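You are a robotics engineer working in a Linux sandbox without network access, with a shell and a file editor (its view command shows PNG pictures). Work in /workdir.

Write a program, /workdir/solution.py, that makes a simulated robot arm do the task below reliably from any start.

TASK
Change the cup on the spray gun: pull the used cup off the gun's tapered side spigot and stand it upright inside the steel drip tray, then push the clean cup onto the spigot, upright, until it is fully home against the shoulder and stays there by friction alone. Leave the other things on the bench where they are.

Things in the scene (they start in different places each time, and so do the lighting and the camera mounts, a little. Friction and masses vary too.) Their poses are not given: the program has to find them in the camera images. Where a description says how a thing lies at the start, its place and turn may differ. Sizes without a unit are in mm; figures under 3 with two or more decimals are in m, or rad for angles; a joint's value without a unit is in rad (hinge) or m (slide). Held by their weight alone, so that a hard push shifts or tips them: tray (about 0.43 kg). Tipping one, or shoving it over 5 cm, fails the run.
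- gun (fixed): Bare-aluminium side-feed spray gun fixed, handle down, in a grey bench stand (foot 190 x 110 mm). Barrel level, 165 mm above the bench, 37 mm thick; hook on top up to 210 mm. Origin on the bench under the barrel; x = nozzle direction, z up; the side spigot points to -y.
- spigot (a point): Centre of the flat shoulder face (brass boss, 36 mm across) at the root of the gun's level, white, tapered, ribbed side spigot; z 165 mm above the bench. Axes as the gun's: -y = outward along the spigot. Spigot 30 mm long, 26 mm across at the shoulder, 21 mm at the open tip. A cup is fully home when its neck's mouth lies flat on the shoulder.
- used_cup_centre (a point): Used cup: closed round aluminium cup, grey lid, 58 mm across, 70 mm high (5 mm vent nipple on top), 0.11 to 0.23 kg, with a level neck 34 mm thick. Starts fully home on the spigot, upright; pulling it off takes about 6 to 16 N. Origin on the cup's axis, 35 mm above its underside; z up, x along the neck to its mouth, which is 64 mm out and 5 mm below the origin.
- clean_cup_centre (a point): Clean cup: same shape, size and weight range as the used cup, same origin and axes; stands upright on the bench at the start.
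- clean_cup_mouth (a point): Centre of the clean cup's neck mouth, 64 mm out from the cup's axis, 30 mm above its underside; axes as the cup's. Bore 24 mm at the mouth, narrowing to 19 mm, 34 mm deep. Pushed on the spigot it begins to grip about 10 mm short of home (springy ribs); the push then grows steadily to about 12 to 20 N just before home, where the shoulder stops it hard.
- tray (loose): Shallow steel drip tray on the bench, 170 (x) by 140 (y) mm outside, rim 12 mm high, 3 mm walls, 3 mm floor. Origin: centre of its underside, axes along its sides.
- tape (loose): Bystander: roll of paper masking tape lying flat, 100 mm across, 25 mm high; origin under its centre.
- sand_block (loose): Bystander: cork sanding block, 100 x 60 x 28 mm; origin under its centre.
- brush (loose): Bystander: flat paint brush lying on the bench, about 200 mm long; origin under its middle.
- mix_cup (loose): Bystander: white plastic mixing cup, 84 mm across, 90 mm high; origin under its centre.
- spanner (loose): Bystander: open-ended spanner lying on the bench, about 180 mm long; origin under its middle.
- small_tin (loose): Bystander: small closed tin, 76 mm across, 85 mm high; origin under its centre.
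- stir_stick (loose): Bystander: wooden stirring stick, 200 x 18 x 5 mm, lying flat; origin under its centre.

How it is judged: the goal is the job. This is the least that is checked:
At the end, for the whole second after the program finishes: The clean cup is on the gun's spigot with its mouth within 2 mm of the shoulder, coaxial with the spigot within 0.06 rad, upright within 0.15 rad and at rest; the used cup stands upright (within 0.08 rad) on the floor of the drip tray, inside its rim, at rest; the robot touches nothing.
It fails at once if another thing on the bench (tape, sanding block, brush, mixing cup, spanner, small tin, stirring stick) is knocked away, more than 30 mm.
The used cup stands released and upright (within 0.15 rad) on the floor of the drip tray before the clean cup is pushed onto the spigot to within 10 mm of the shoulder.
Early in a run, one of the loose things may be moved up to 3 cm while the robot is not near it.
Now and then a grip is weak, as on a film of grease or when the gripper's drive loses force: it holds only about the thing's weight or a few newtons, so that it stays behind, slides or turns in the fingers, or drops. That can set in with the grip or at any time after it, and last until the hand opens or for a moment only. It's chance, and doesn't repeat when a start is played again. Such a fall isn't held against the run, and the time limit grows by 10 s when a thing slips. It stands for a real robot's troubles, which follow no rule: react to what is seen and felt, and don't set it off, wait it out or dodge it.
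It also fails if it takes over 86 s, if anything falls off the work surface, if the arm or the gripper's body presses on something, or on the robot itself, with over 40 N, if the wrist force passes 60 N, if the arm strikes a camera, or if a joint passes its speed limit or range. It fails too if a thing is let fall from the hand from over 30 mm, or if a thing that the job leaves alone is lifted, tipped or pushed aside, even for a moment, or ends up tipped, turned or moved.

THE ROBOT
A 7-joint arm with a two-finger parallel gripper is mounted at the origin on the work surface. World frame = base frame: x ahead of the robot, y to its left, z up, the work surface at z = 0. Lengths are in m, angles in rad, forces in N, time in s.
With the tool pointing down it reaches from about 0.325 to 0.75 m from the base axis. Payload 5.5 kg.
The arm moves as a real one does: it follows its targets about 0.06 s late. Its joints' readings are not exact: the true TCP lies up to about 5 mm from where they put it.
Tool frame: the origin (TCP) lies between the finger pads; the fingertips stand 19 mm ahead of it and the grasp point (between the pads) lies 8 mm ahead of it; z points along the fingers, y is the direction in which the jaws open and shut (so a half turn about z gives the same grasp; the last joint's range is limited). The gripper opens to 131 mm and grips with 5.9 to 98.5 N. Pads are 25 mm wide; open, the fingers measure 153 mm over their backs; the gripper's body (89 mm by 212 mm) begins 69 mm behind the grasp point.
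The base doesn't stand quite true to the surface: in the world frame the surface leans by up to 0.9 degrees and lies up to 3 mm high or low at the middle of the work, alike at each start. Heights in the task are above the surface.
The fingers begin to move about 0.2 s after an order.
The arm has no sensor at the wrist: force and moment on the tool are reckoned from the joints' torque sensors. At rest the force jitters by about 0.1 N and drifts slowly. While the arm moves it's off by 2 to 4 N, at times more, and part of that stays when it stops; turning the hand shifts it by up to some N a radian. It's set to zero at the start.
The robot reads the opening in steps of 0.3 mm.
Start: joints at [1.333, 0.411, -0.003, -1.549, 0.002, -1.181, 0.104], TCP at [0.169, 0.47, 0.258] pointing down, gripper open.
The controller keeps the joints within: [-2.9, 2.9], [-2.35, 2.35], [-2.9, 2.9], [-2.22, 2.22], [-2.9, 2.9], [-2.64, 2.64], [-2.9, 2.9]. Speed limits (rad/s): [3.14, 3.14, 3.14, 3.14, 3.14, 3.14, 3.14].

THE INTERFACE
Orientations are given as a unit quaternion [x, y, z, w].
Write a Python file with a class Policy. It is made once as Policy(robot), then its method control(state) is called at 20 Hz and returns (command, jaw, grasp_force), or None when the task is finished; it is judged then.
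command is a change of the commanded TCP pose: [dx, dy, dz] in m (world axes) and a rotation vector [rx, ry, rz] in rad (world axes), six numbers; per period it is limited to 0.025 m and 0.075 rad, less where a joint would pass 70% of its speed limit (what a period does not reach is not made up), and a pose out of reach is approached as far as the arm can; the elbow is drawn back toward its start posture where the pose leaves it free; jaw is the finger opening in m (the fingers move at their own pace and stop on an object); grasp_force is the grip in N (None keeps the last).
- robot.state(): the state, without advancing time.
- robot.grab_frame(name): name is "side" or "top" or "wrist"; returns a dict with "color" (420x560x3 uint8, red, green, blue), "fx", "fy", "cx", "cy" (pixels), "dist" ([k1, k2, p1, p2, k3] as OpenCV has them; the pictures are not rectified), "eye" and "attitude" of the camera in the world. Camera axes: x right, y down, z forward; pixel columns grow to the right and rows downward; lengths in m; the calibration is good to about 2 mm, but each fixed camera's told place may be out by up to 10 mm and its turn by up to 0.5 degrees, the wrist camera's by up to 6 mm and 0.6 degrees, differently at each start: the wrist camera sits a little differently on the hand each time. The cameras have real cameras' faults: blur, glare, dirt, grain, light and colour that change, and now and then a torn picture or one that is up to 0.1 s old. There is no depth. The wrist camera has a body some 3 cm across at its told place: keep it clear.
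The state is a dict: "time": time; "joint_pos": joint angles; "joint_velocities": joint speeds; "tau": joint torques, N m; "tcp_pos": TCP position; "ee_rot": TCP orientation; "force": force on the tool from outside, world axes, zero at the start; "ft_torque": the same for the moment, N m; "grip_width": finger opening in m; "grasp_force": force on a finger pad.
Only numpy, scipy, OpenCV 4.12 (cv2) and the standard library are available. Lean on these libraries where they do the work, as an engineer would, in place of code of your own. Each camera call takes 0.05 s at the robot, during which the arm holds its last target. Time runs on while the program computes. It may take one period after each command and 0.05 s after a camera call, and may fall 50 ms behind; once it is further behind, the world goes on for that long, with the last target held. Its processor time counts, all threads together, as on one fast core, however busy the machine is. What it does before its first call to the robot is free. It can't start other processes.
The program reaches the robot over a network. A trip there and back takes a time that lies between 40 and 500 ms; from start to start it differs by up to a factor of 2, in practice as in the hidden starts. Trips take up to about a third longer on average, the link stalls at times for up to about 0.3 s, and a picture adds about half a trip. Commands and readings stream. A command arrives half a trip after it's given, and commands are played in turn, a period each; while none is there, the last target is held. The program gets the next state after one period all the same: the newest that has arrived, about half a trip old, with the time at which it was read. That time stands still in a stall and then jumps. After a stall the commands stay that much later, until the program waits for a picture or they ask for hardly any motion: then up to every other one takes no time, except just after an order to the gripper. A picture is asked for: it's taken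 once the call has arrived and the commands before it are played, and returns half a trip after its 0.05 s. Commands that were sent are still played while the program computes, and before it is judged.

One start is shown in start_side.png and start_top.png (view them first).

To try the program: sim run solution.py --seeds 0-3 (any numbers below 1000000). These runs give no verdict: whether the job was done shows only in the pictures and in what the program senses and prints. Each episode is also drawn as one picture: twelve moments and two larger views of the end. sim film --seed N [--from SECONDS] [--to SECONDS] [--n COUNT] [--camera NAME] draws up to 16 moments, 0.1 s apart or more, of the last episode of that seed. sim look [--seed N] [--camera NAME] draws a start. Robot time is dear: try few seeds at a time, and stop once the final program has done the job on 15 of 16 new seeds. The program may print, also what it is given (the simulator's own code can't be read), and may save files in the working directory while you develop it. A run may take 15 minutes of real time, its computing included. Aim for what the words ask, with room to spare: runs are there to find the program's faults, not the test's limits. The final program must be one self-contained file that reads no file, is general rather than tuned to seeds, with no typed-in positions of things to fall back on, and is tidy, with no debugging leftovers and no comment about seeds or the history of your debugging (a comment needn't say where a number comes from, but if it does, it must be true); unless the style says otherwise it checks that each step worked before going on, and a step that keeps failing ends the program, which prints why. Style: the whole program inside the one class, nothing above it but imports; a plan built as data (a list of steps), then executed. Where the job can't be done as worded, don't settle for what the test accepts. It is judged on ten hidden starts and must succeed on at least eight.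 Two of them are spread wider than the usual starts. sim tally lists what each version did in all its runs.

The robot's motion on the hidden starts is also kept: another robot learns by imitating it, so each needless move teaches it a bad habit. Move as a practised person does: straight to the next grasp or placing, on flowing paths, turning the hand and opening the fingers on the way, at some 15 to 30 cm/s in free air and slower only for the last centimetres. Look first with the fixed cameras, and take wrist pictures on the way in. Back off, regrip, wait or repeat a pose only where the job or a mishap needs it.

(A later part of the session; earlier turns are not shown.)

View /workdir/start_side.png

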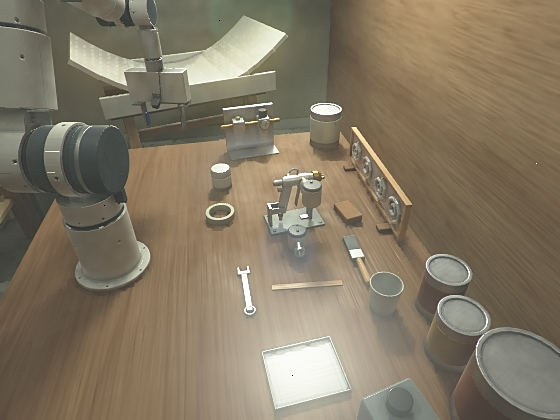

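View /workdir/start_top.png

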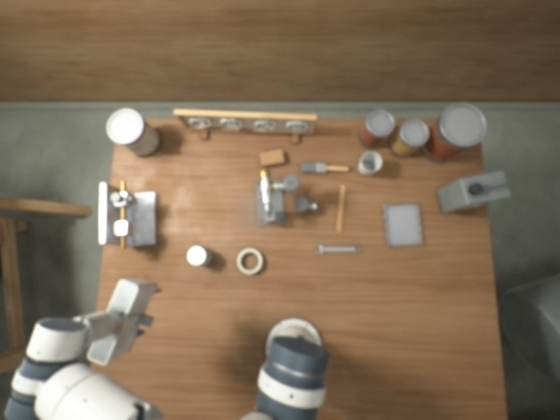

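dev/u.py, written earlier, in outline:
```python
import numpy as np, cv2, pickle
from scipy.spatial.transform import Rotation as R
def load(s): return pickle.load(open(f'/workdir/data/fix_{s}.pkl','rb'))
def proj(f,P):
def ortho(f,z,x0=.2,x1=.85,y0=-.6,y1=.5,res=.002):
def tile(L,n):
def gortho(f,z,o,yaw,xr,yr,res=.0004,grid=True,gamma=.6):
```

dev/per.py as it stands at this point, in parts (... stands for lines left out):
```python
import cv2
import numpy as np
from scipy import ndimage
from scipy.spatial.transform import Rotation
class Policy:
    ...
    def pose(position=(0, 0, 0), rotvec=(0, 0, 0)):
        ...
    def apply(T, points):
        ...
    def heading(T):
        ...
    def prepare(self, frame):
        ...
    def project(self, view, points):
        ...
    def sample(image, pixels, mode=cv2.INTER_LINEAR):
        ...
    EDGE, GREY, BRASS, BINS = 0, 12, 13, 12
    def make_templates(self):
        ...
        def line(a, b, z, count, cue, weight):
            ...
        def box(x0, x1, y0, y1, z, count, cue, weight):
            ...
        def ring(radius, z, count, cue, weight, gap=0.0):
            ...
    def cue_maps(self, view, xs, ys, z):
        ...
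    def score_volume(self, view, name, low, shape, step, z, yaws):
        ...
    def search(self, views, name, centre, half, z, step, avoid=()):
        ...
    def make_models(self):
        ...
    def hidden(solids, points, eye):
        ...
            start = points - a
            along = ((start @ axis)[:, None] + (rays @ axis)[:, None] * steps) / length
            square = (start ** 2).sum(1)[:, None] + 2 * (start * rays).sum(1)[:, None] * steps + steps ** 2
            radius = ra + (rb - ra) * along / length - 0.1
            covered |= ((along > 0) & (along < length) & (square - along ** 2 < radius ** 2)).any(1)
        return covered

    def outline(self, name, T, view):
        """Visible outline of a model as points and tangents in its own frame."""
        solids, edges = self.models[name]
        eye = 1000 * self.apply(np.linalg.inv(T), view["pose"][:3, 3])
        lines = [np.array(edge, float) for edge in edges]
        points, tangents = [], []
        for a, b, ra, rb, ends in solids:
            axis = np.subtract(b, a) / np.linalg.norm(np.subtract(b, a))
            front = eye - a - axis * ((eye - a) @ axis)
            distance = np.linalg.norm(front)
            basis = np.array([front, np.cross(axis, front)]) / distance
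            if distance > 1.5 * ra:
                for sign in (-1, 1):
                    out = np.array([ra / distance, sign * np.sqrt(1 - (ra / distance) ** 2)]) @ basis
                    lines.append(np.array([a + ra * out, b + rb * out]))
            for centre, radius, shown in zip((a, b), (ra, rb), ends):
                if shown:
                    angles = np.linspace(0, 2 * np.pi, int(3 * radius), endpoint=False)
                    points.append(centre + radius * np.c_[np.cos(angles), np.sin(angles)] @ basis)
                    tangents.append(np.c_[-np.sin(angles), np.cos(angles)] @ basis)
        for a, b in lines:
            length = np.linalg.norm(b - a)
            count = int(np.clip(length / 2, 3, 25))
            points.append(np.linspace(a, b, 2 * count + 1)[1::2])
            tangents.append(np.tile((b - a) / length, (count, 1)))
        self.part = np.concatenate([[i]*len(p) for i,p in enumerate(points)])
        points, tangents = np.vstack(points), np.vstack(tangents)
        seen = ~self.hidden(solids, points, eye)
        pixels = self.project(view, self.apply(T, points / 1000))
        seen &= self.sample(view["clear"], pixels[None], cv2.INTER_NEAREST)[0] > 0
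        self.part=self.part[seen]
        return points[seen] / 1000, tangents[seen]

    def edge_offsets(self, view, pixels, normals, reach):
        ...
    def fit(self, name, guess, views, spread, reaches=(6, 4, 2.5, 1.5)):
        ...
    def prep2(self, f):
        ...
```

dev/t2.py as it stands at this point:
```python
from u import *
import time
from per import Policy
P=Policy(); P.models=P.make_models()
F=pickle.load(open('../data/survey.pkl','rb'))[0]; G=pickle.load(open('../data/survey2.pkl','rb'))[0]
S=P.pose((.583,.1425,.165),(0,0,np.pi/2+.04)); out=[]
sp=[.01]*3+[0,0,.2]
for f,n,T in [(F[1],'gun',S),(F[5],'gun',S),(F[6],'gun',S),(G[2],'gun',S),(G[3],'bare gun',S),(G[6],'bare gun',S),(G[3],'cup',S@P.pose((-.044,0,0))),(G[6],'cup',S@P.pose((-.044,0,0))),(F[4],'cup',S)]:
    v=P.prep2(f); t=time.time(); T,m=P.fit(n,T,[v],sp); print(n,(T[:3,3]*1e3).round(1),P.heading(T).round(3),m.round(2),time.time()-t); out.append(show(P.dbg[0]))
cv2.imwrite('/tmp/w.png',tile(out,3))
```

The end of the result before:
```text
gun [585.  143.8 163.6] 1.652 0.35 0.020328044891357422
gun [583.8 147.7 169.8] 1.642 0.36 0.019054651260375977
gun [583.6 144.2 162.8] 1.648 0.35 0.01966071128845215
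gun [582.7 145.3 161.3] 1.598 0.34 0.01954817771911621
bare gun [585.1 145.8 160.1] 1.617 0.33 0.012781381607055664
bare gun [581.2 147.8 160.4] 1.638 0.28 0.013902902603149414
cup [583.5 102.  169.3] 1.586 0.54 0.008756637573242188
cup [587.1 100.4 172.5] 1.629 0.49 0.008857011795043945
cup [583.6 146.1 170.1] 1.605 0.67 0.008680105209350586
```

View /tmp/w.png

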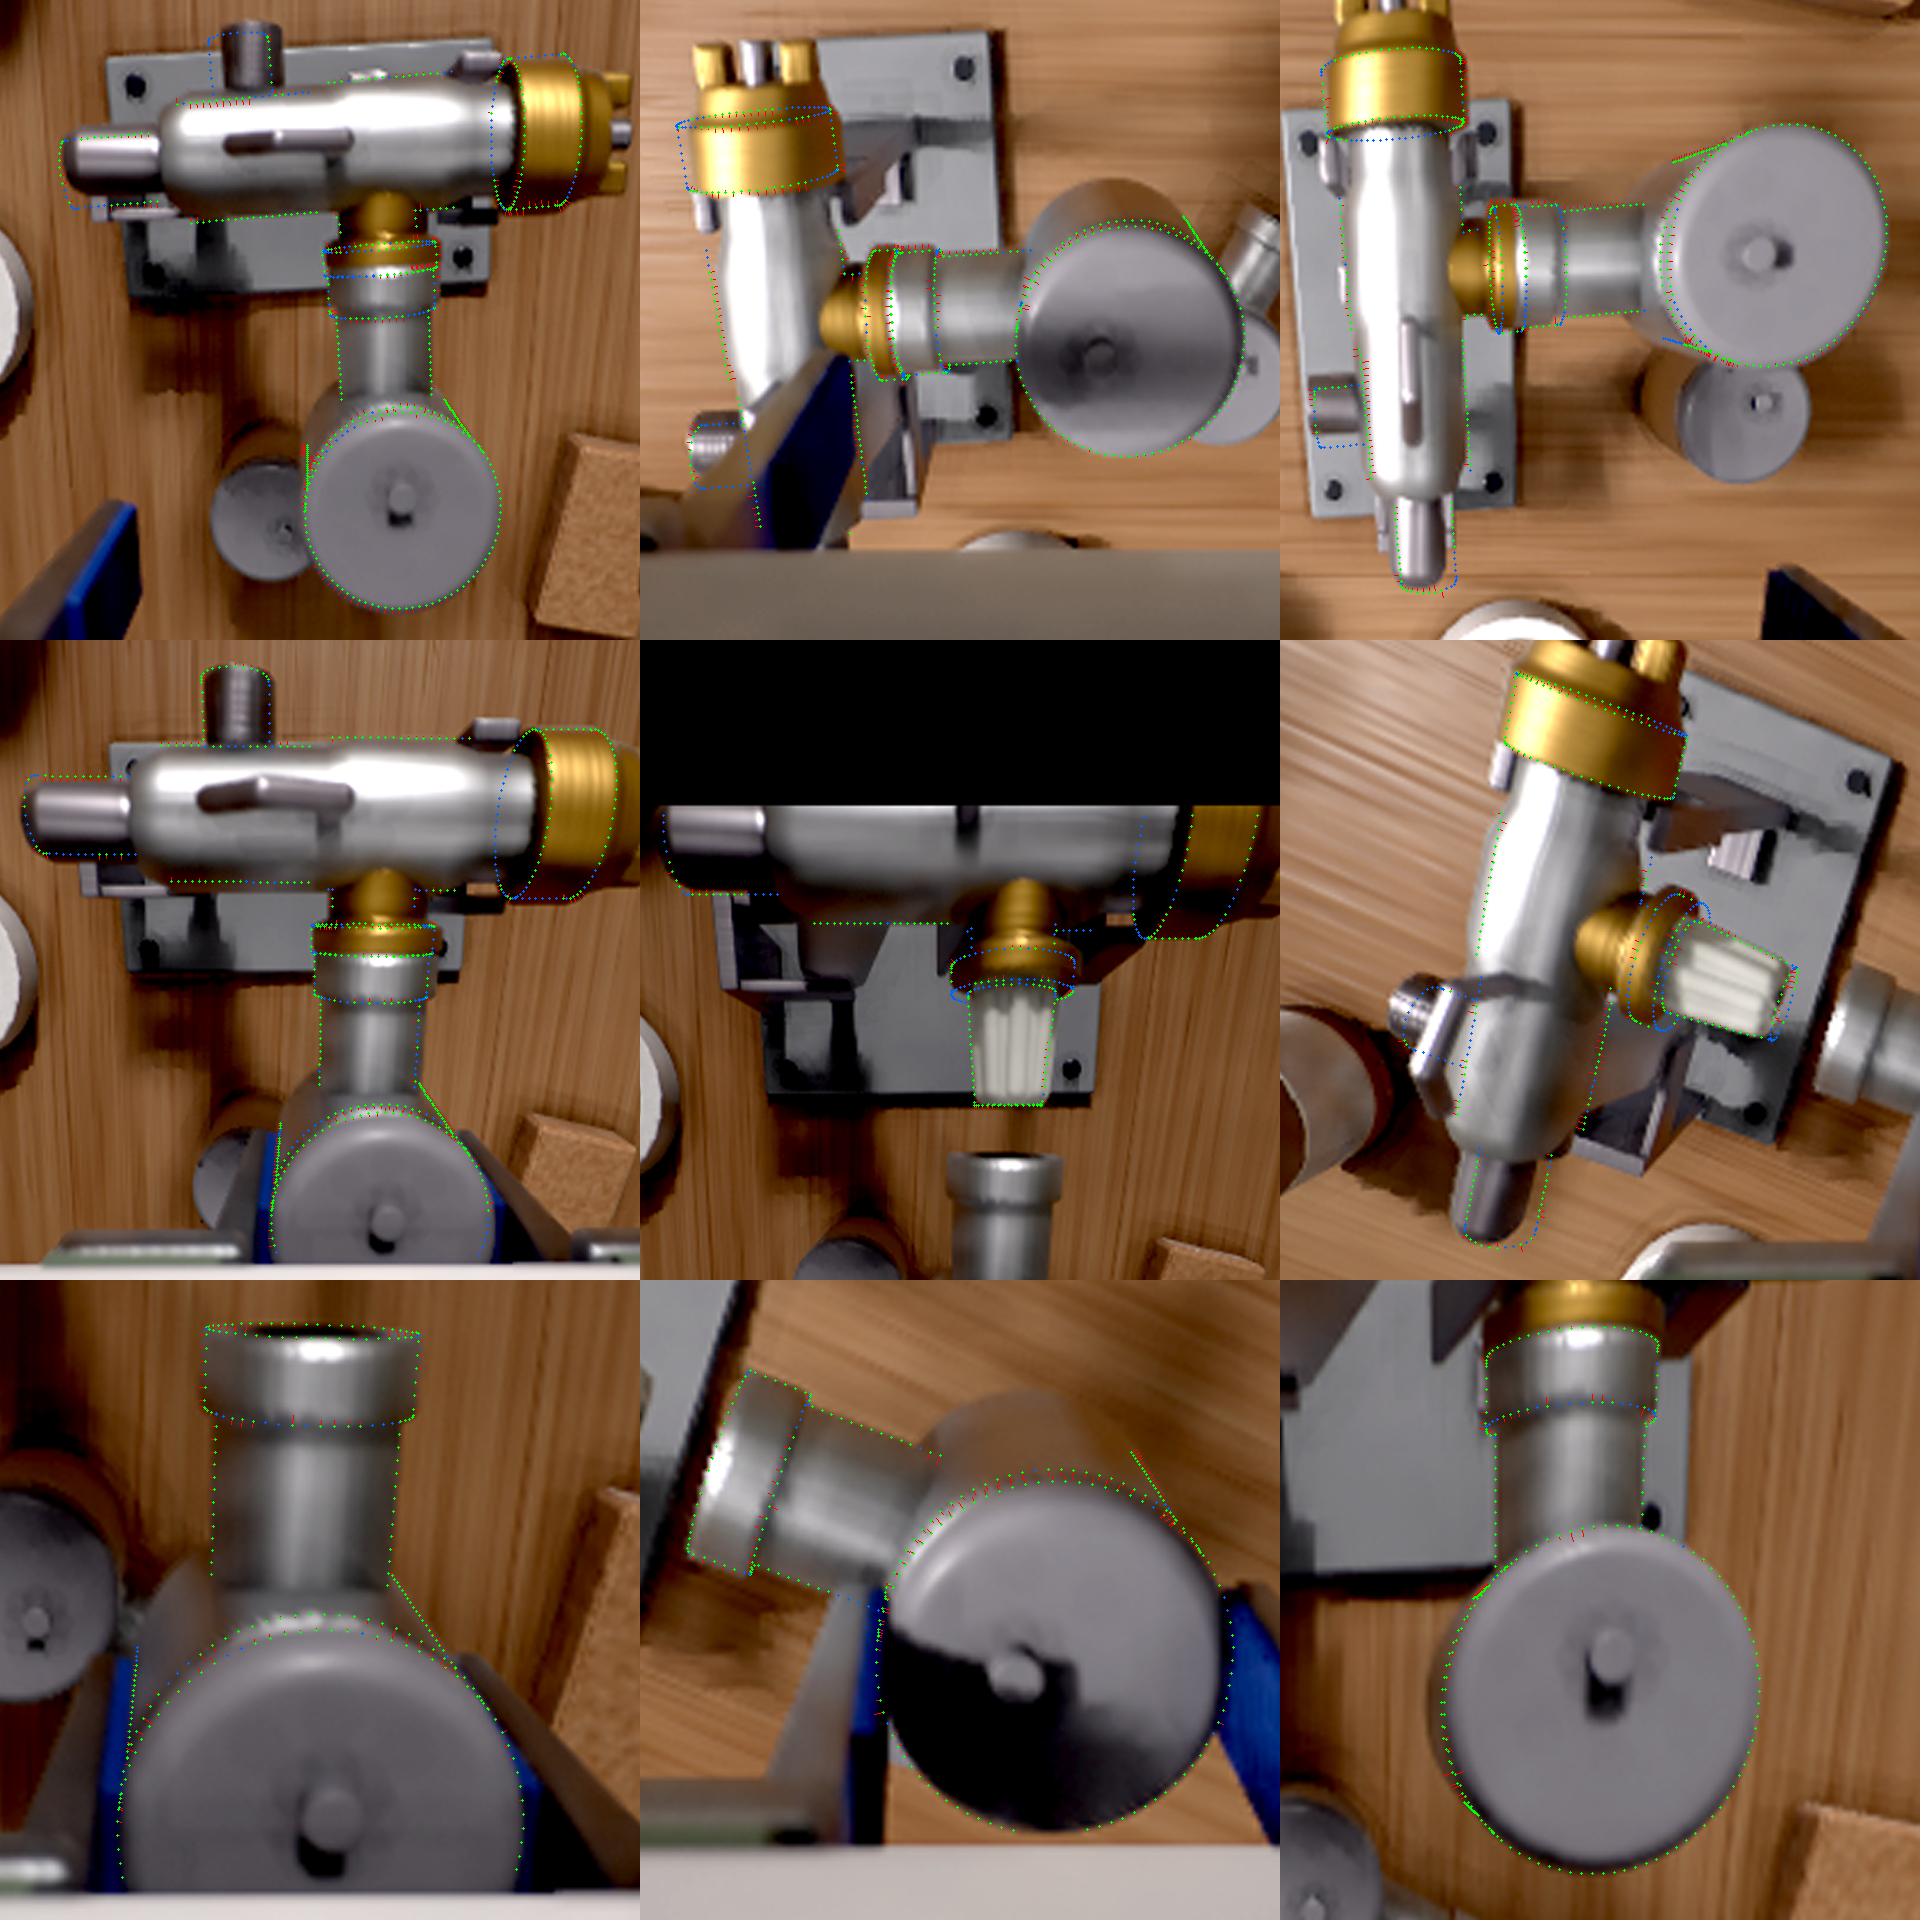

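```bash
cd /workdir/dev; python3 - <<'E'
t=open('per.py').read()
t=t.replace("        seen = ~self.hidden(solids, points, eye)","        if raw: return points/1000\n        seen = ~self.hidden(solids, points, eye)").replace("def outline(self, name, T, view)","def outline(self, name, T, view, raw=False)").replace("self.part=self.part[seen]","self.part=self.part[seen]; self.seen=seen").replace("int(3 * radius)","int(3 * radius+.013)").replace("length / 2, 3","length / 2+.013, 3")
t+='''
    def mask(self,f):
        st=f['state']; H=self.pose(st['tcp_pos'],Rotation.from_quat(st['ee_rot']).as_rotvec()); w=st['grip_width']/2
        for s in(-1,1):
            p=[(x,s*(w+y),z) for x in(-.014,.014) for y,z in((-.003,.02),(.01,.02),(-.003,-.06),(.022,-.06))]
            cv2.fillConvexPoly(f['clear'],cv2.convexHull(self.project(f,self.apply(H,p)).round().astype(np.int32)),0)
        return f
'''
open('per.py','w').write(t)
E
cat > b1.py <<'E'
from u import *
from per import Policy
P=Policy()
F=pickle.load(open('../data/survey.pkl','rb'))[0]; G=pickle.load(open('../data/survey2.pkl','rb'))[0]
th=dict(lz0=32,lz1=37,lr=29,lr1=29,br=28.5,nr=15,nr1=15,cx=52,cr=17,bx=71,sr=10.5,gx=99,r1=18.5,r2=16.5,kz=0,ky=93,kr=9.5,c0=-41,c1=-57,capr=20.5,sy=39,sz=0,sx=131,skr=9,fy=27,fz=-157,t0=10.5,t1=13,z2=0,bz=-29)
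def models(v):
    globals().update(zip(th,v))
    cup = [((0, 0, lz0), (0, 0, lz1), lr, lr1, (1, 1)),((0, 0, bz), (0, 0, lz0), br, br, (1, 0)),((28, 0, 0), (cx, 0, 0), nr, nr1, (0, 0)),((cx, 0, 0), (64, 0, 0), cr, cr, (0, 1))]
    gun = [((64, 0, 0), (bx, 0, 0), 18, 18, (1, 0)),((75, 0, 0), (83, 0, 0), sr, sr, (0, 0)),((gx, -25, 0), (gx, 10, 0), r1, r1, (0, 0)),((gx, 18, z2), (gx, 58, z2), r2, r2, (0, 0)),((gx, 68, kz), (gx, ky, kz), kr, kr, (0, 1)),((gx, c0, 0), (gx, c1, 0), capr, capr, (1, 1)),((118, sy, sz), (sx, sy, sz), skr, skr, (0, 1)),((gx,-41,0),(gx,-30,0),16,16,(0,0))]
    c=[(gx-55,fy-95,fz),(gx+55,fy-95,fz),(gx+55,fy+95,fz),(gx-55,fy+95,fz)]; foot=[(c[i-1],c[i]) for i in range(4)]
    return {'cup':(cup,[]),'gun':(gun+cup,foot),'bare gun':(gun+[((34, 0, 0), (64, 0, 0), t0, t1, (1, 1))],foot)}
obs=[(P.mask(P.prep2(f)),'gun') for f in F[:7]+[G[0],G[1],G[2],G[5]]]+[(P.mask(P.prep2(G[i])),'bare gun') for i in(3,6)]
for v,n in obs: v['told']=v['pose'].copy()
x0=np.r_[list(th.values()),583,144,165,0,0,0,np.zeros(6)].astype(float); n=len(th)
sig=np.r_[np.full(n,2.),10,10,10,15,15,50,4,4,4,6,6,6]
def setup(x,i):
    v,name=obs[i]; P.models=models(x[:n]); v['pose']=v['told']@P.pose(x[-6:-3]/1e3,x[-3:]/1e3)
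    return v,name,P.pose(x[n:n+3]/1e3,x[n+3:n+6]/1e3)@P.pose(rotvec=(0,0,1.61))
x=x0.copy()
for reach in (6,6,5,4,4,3,3,2,2,1.5,1.5,1.5):
    J=[];r=[];w=[];D=[]
    for i in range(len(obs)):
        v,name,T=setup(x,i); p,t=P.outline(name,T,v); seen=P.seen; px=P.project(v,P.apply(T,p)); tt=P.project(v,P.apply(T,p+1e-5*t))-px
        nn=tt[:,::-1]*(1,-1)/np.linalg.norm(tt,axis=1,keepdims=True); o,c=P.edge_offsets(v,px,nn,reach); D.append((v,px,nn,o,c)); j=[]
        for k in range(len(x)):
            y=x.copy(); y[k]+=1e-5; v,name,T=setup(y,i); j.append(((P.project(v,P.apply(T,P.outline(name,T,v,True)[seen]))-px)*nn).sum(1)/1e-5)
        J.append(np.array(j).T); r.append(o); w.append(c)
    J=np.vstack(J);r=np.concatenate(r);w=np.concatenate(w); d=np.zeros(len(x))
    for tol in np.geomspace(reach,reach/3,6):
        W=w/(1+((r-J@d)/tol)**2)**1.5; d=np.linalg.solve(J.T*W@J+np.diag(sig**-2),J.T@(W*r)-(x-x0)/sig**2)
    x+=d; print(reach,np.mean(w*np.exp(-r**2)))
print(dict(zip(th,x[:n].round(1).tolist())),x[n:].round(1))
cv2.imwrite('/tmp/w.png',tile([show(D[i]) for i in (1,2,3,4,5,6,9,11,12)],3))
E
python3 b1.py
```

View /tmp/w.png

```text
6 0.20581996875403727
6 0.4479768693445061
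5 0.4736799318192146
4 0.4857911404837123
4 0.4877401325458089
3 0.4921297261913444
3 0.49466514819014357
2 0.500088141851118
2 0.5017666952239788
1.5 0.5053691450870438
1.5 0.5048923922389502
1.5 0.5050848170494726
{'lz0': 32.6, 'lz1': 35.8, 'lr': 28.9, 'lr1': 29.5, 'br': 28.9, 'nr': 15.2, 'nr1': 15.1, 'cx': 52.0, 'cr': 17.4, 'bx': 71.0, 'sr': 13.4, 'gx': 93.6, 'r1': 20.6, 'r2': 14.9, 'kz': 2.3, 'ky': 92.5, 'kr': 8.0, 'c0': -37.6, 'c1': -53.5, 'capr': 18.4, 'sy': 37.0, 'sz': -1.0, 'sx': 127.8, 'skr': 8.9, 'fy': 24.6, 'fz': -160.0, 't0': 10.6, 't1': 12.0, 'z2': -0.2, 'bz': -23.0} [584.3 147.4 164.3  15.6  -3.9  14.4  -1.5  -2.3   4.8  -1.2   9.9  -7.4]
```

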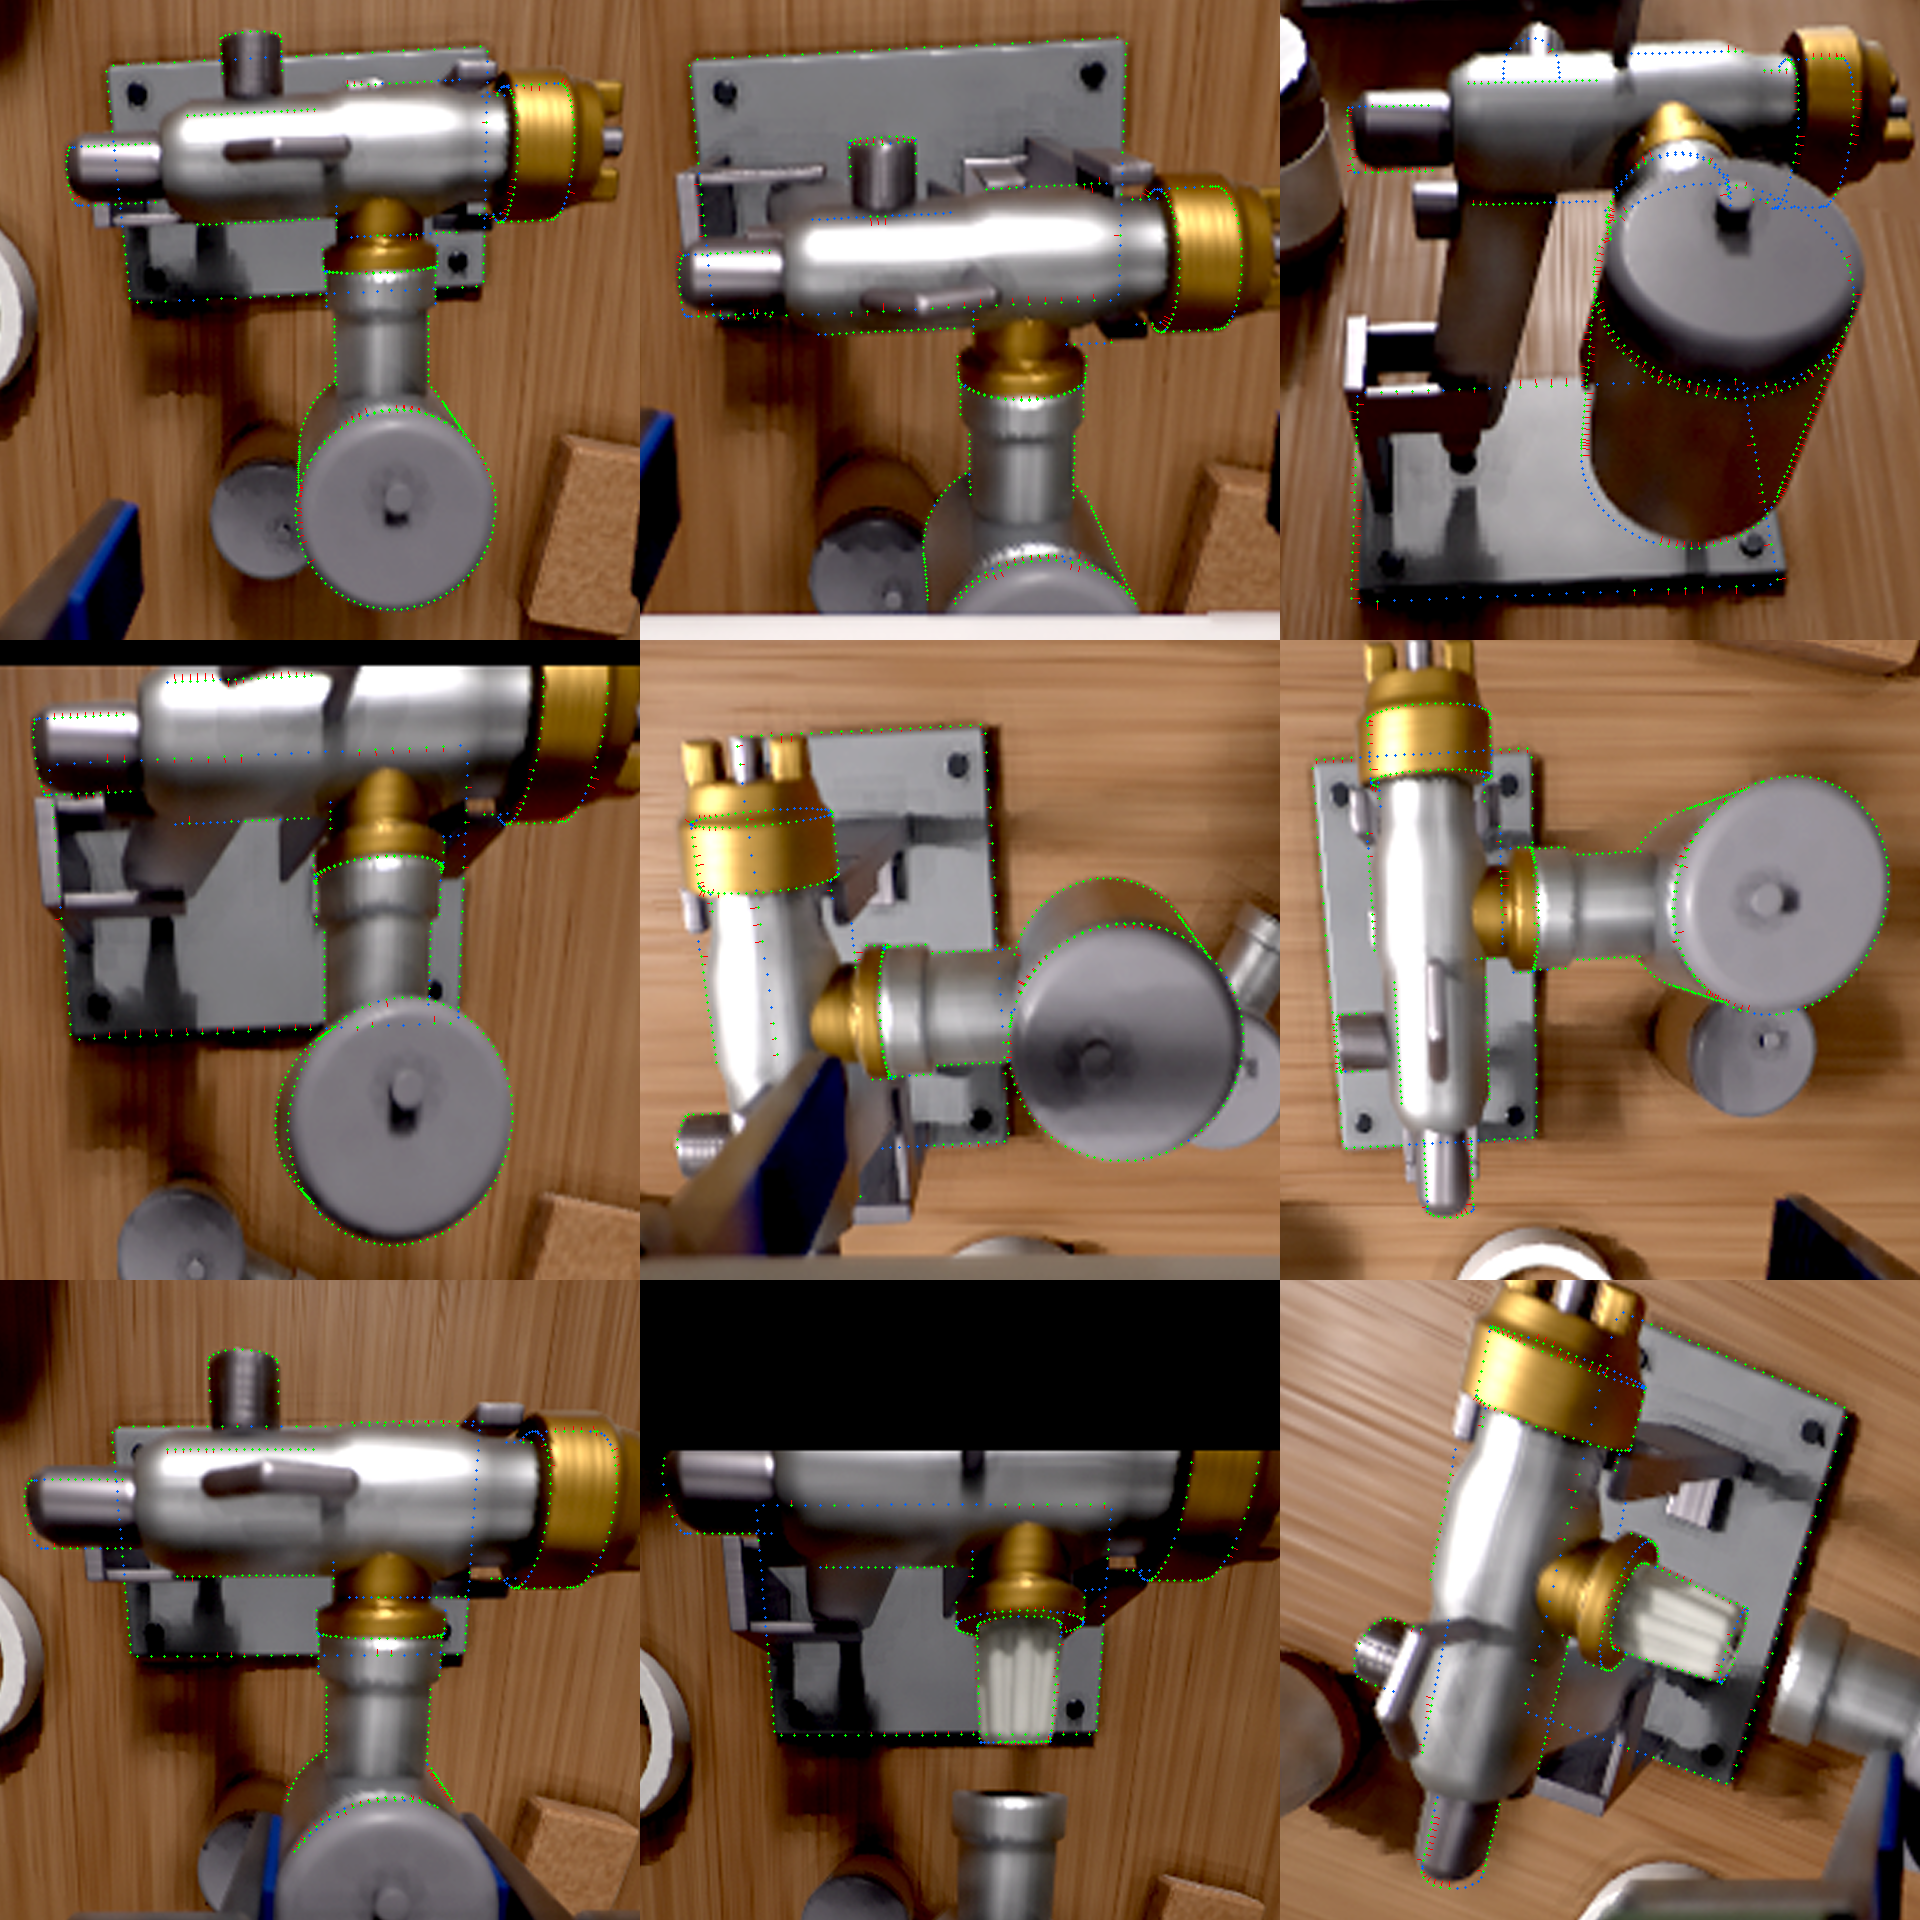

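```bash
cd /workdir/dev; python3 - <<'E'
t=open('per.py').read()
t=t.replace("""                    points.append(centre + radius""","""                    if not raw: keep.append((np.cos(angles) > radius / distance) != ((eye - centre) @ (2 * np.array(centre) - a - b) > 0))
                    points.append(centre + radius""").replace("points, tangents = [], []","points, tangents, keep = [], [], []").replace("            tangents.append(np.tile((b - a)","            keep.append(np.ones(count,bool))\n            tangents.append(np.tile((b - a)").replace("seen = ~self.hidden(solids, points, eye)","seen = ~self.hidden(solids, points, eye) & np.concatenate(keep)")
open('per.py','w').write(t)
t=open('b1.py').read()
t=t.replace("gx=99,r1=18.5,r2=16.5,kz=0,ky=93,kr=9.5,c0=-41,c1=-57,capr=20.5,sy=39,sz=0,sx=131,skr=9,fy=27,fz=-157","gx=96,r1=18.5,r2=16,kz=0,ky=93,kr=9,c0=-39,c1=-55,capr=20,sy=38,sz=0,sx=129,skr=9,fy=25,fz=-158").replace("bz=-29","bz=-26").replace("sr=10.5","sr=13")
t=t.replace("583,144,165,0,0,0,np.zeros(6)]","584,146,165,10,-4,10,np.zeros(39),-1.5,-2.3,2,0,5,-4]").replace("15,15,50,4,4","15,15,50,np.repeat([.3,.3,.3,3]+[.3]*9,3),4,4").replace("def setup","for k in ('r1','kz','z2','lr','br','cr'): sig[list(th).index(k)]=.02\ndef setup").replace("P.pose(x[-6:-3]/1e3","P.pose((x[-6:-3]+x[n+6+3*i:n+9+3*i])/1e3").replace("            y=x.copy()","            if n+6<=k<len(x)-6 and (k-n-6)//3!=i: j.append(0*o); continue\n            y=x.copy()").replace("(6,6,5,4,4,3,3,2,2,1.5,1.5,1.5)","(4,4,3,3,3,2,2,2,1.5,1.5,1.5)").replace("P.edge_offsets(v,px,nn,reach)","P.edge_offsets(v,px,nn,reach*(2 if i==3 and reach>2 else 1))")
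open('b1.py','w').write(t)
E
python3 b1.py
cat > b2.py <<'E'
from u import *
from per import Policy
P=Policy()
th=dict(a0=-10,a1=-12.5,b0=8,b1=11,y=65.5,yf=68,bx=34,bz=-80,tz=19,top=-20)
def models(v):
    a0,a1,b0,b1,y,yf,bx,bz,tz,top=v; e=[]
    for s in(-1,1): e+=[((-7,s*y,tz),(6,s*y,tz)),((a0,s*y,16),(a1,s*y,-4)),((b0,s*yf,16),(b1,s*yf,-16))]
    return {'pads':([],e+[((bx,-60,bz),(bx,30,bz))]),'p':([],e)}
V=[P.prep2(load(s)['wrist']) for s in range(20)]
X=P.pose((.08049,-.02136,-.16421),(-.2135,-.2129,1.5612))
for v in V: v['clear'][:]=1; v['pose']=X
x0=np.array(list(th.values()),float); P.models=models(x0); out=[]
for v in V:
    T,m=P.fit('p',np.eye(4),[v],[.004]*3+[0,0,.005],(8,6,4,2.5,1.5)); 
    g=np.abs(np.diff(v['color'][262:300,230:350].astype(float).mean(1).sum(1)))
    print((T[:3,3]*1e3).round(1),round(P.heading(T),3),m.round(2),262.5+g.argmax()); out.append(show(P.dbg[0],960)[330:630])
cv2.imwrite('/tmp/s.png',tile(out[:8],2))
E
python3 b2.py
```

View /tmp/w.png

View /tmp/s.png

```text
4 0.2637547037448869
4 0.5047385636372574
3 0.5203129765823924
3 0.5222114412730485
3 0.5209838155179765
2 0.5258595394601137
2 0.525398364973947
2 0.5261916917401525
1.5 0.5269953417600074
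1.5 0.5258936829944543
1.5 0.5260499728635725
{'lz0': 30.5, 'lz1': 38.8, 'lr': 29.0, 'lr1': 28.4, 'br': 28.5, 'nr': 15.2, 'nr1': 15.2, 'cx': 52.0, 'cr': 17.0, 'bx': 71.0, 'sr': 13.6, 'gx': 93.4, 'r1': 18.5, 'r2': 14.9, 'kz': 0.0, 'ky': 93.5, 'kr': 7.9, 'c0': -37.2, 'c1': -53.3, 'capr': 18.0, 'sy': 37.2, 'sz': -0.9, 'sx': 127.5, 'skr': 8.9, 'fy': 23.5, 'fz': -159.9, 't0': 10.8, 't1': 12.1, 'z2': -0.0, 'bz': -23.9} [ 5.843e+02  1.475e+02  1.666e+02  1.960e+01  5.300e+00  8.100e+00
  2.000e-01  3.000e-01 -0.000e+00  1.000e-01  1.000e-01  0.000e+00
  2.000e-01 -2.000e-01 -0.000e+00 -2.000e+00 -0.000e+00  2.600e+00
  0.000e+00  2.000e-01  3.000e-01 -0.000e+00  0.000e+00  1.000e-01
  0.000e+00 -0.000e+00 -1.000e-01  1.000e-01  1.000e-01  1.000e-01
 -4.000e-01 -1.000e-01 -0.000e+00  0.000e+00 -2.000e-01 -1.000e-01
 -1.000e-01 -0.000e+00 -1.000e-01 -3.000e-01 -2.000e-01  0.000e+00
  1.000e-01  1.000e-01 -0.000e+00 -5.000e-01 -1.200e+00  2.300e+00
  1.500e+00  5.500e+00 -5.000e+00]
[-1.4  0.8 -3.7] -0.0 0.49 289.5
[-1.1 -4.7 -2.6] 0.002 0.49 286.5
[-2.3  0.5 -1.5] 0.002 0.48 288.5
[ 2.1 -0.6 -4.2] 0.0 0.47 282.5
[ 3.2 -0.6  2.5] -0.001 0.51 269.5
[4.9 0.8 0.9] 0.003 0.47 266.5
[ 1.4  1.  -6.1] 0.0 0.49 286.5
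[-1.3 -1.8 -3.2] -0.002 0.6 281.5
[-2.8 -2.4 -3.5] -0.0 0.6 285.5
[ 2.1  2.1 -3.5] 0.001 0.45 282.5
[-1.7 -4.7  0.9] -0.0 0.5 283.5
[-2.5  1.6 -0.2] 0.002 0.47 287.5
[ 2.8 -1.4 -4.8] 0.002 0.47 280.5
[ 1.8  2.8 -4.3] 0.001 0.44 284.5
[-0.9  0.6 -2.8] 0.001 0.47 287.5
[ 2.2 -6.2 -5.5] 0.0 0.48 282.5
[-1.3 -1.3 -5.2] 0.002 0.49 291.5
[ 3.1 -1.2 -5.6] -0.001 0.58 277.5
[-1.6  0.3 -5.6] 0.001 0.41 294.5
[-1.9 -3.6 -1.5] -0.002 0.55 284.5
```

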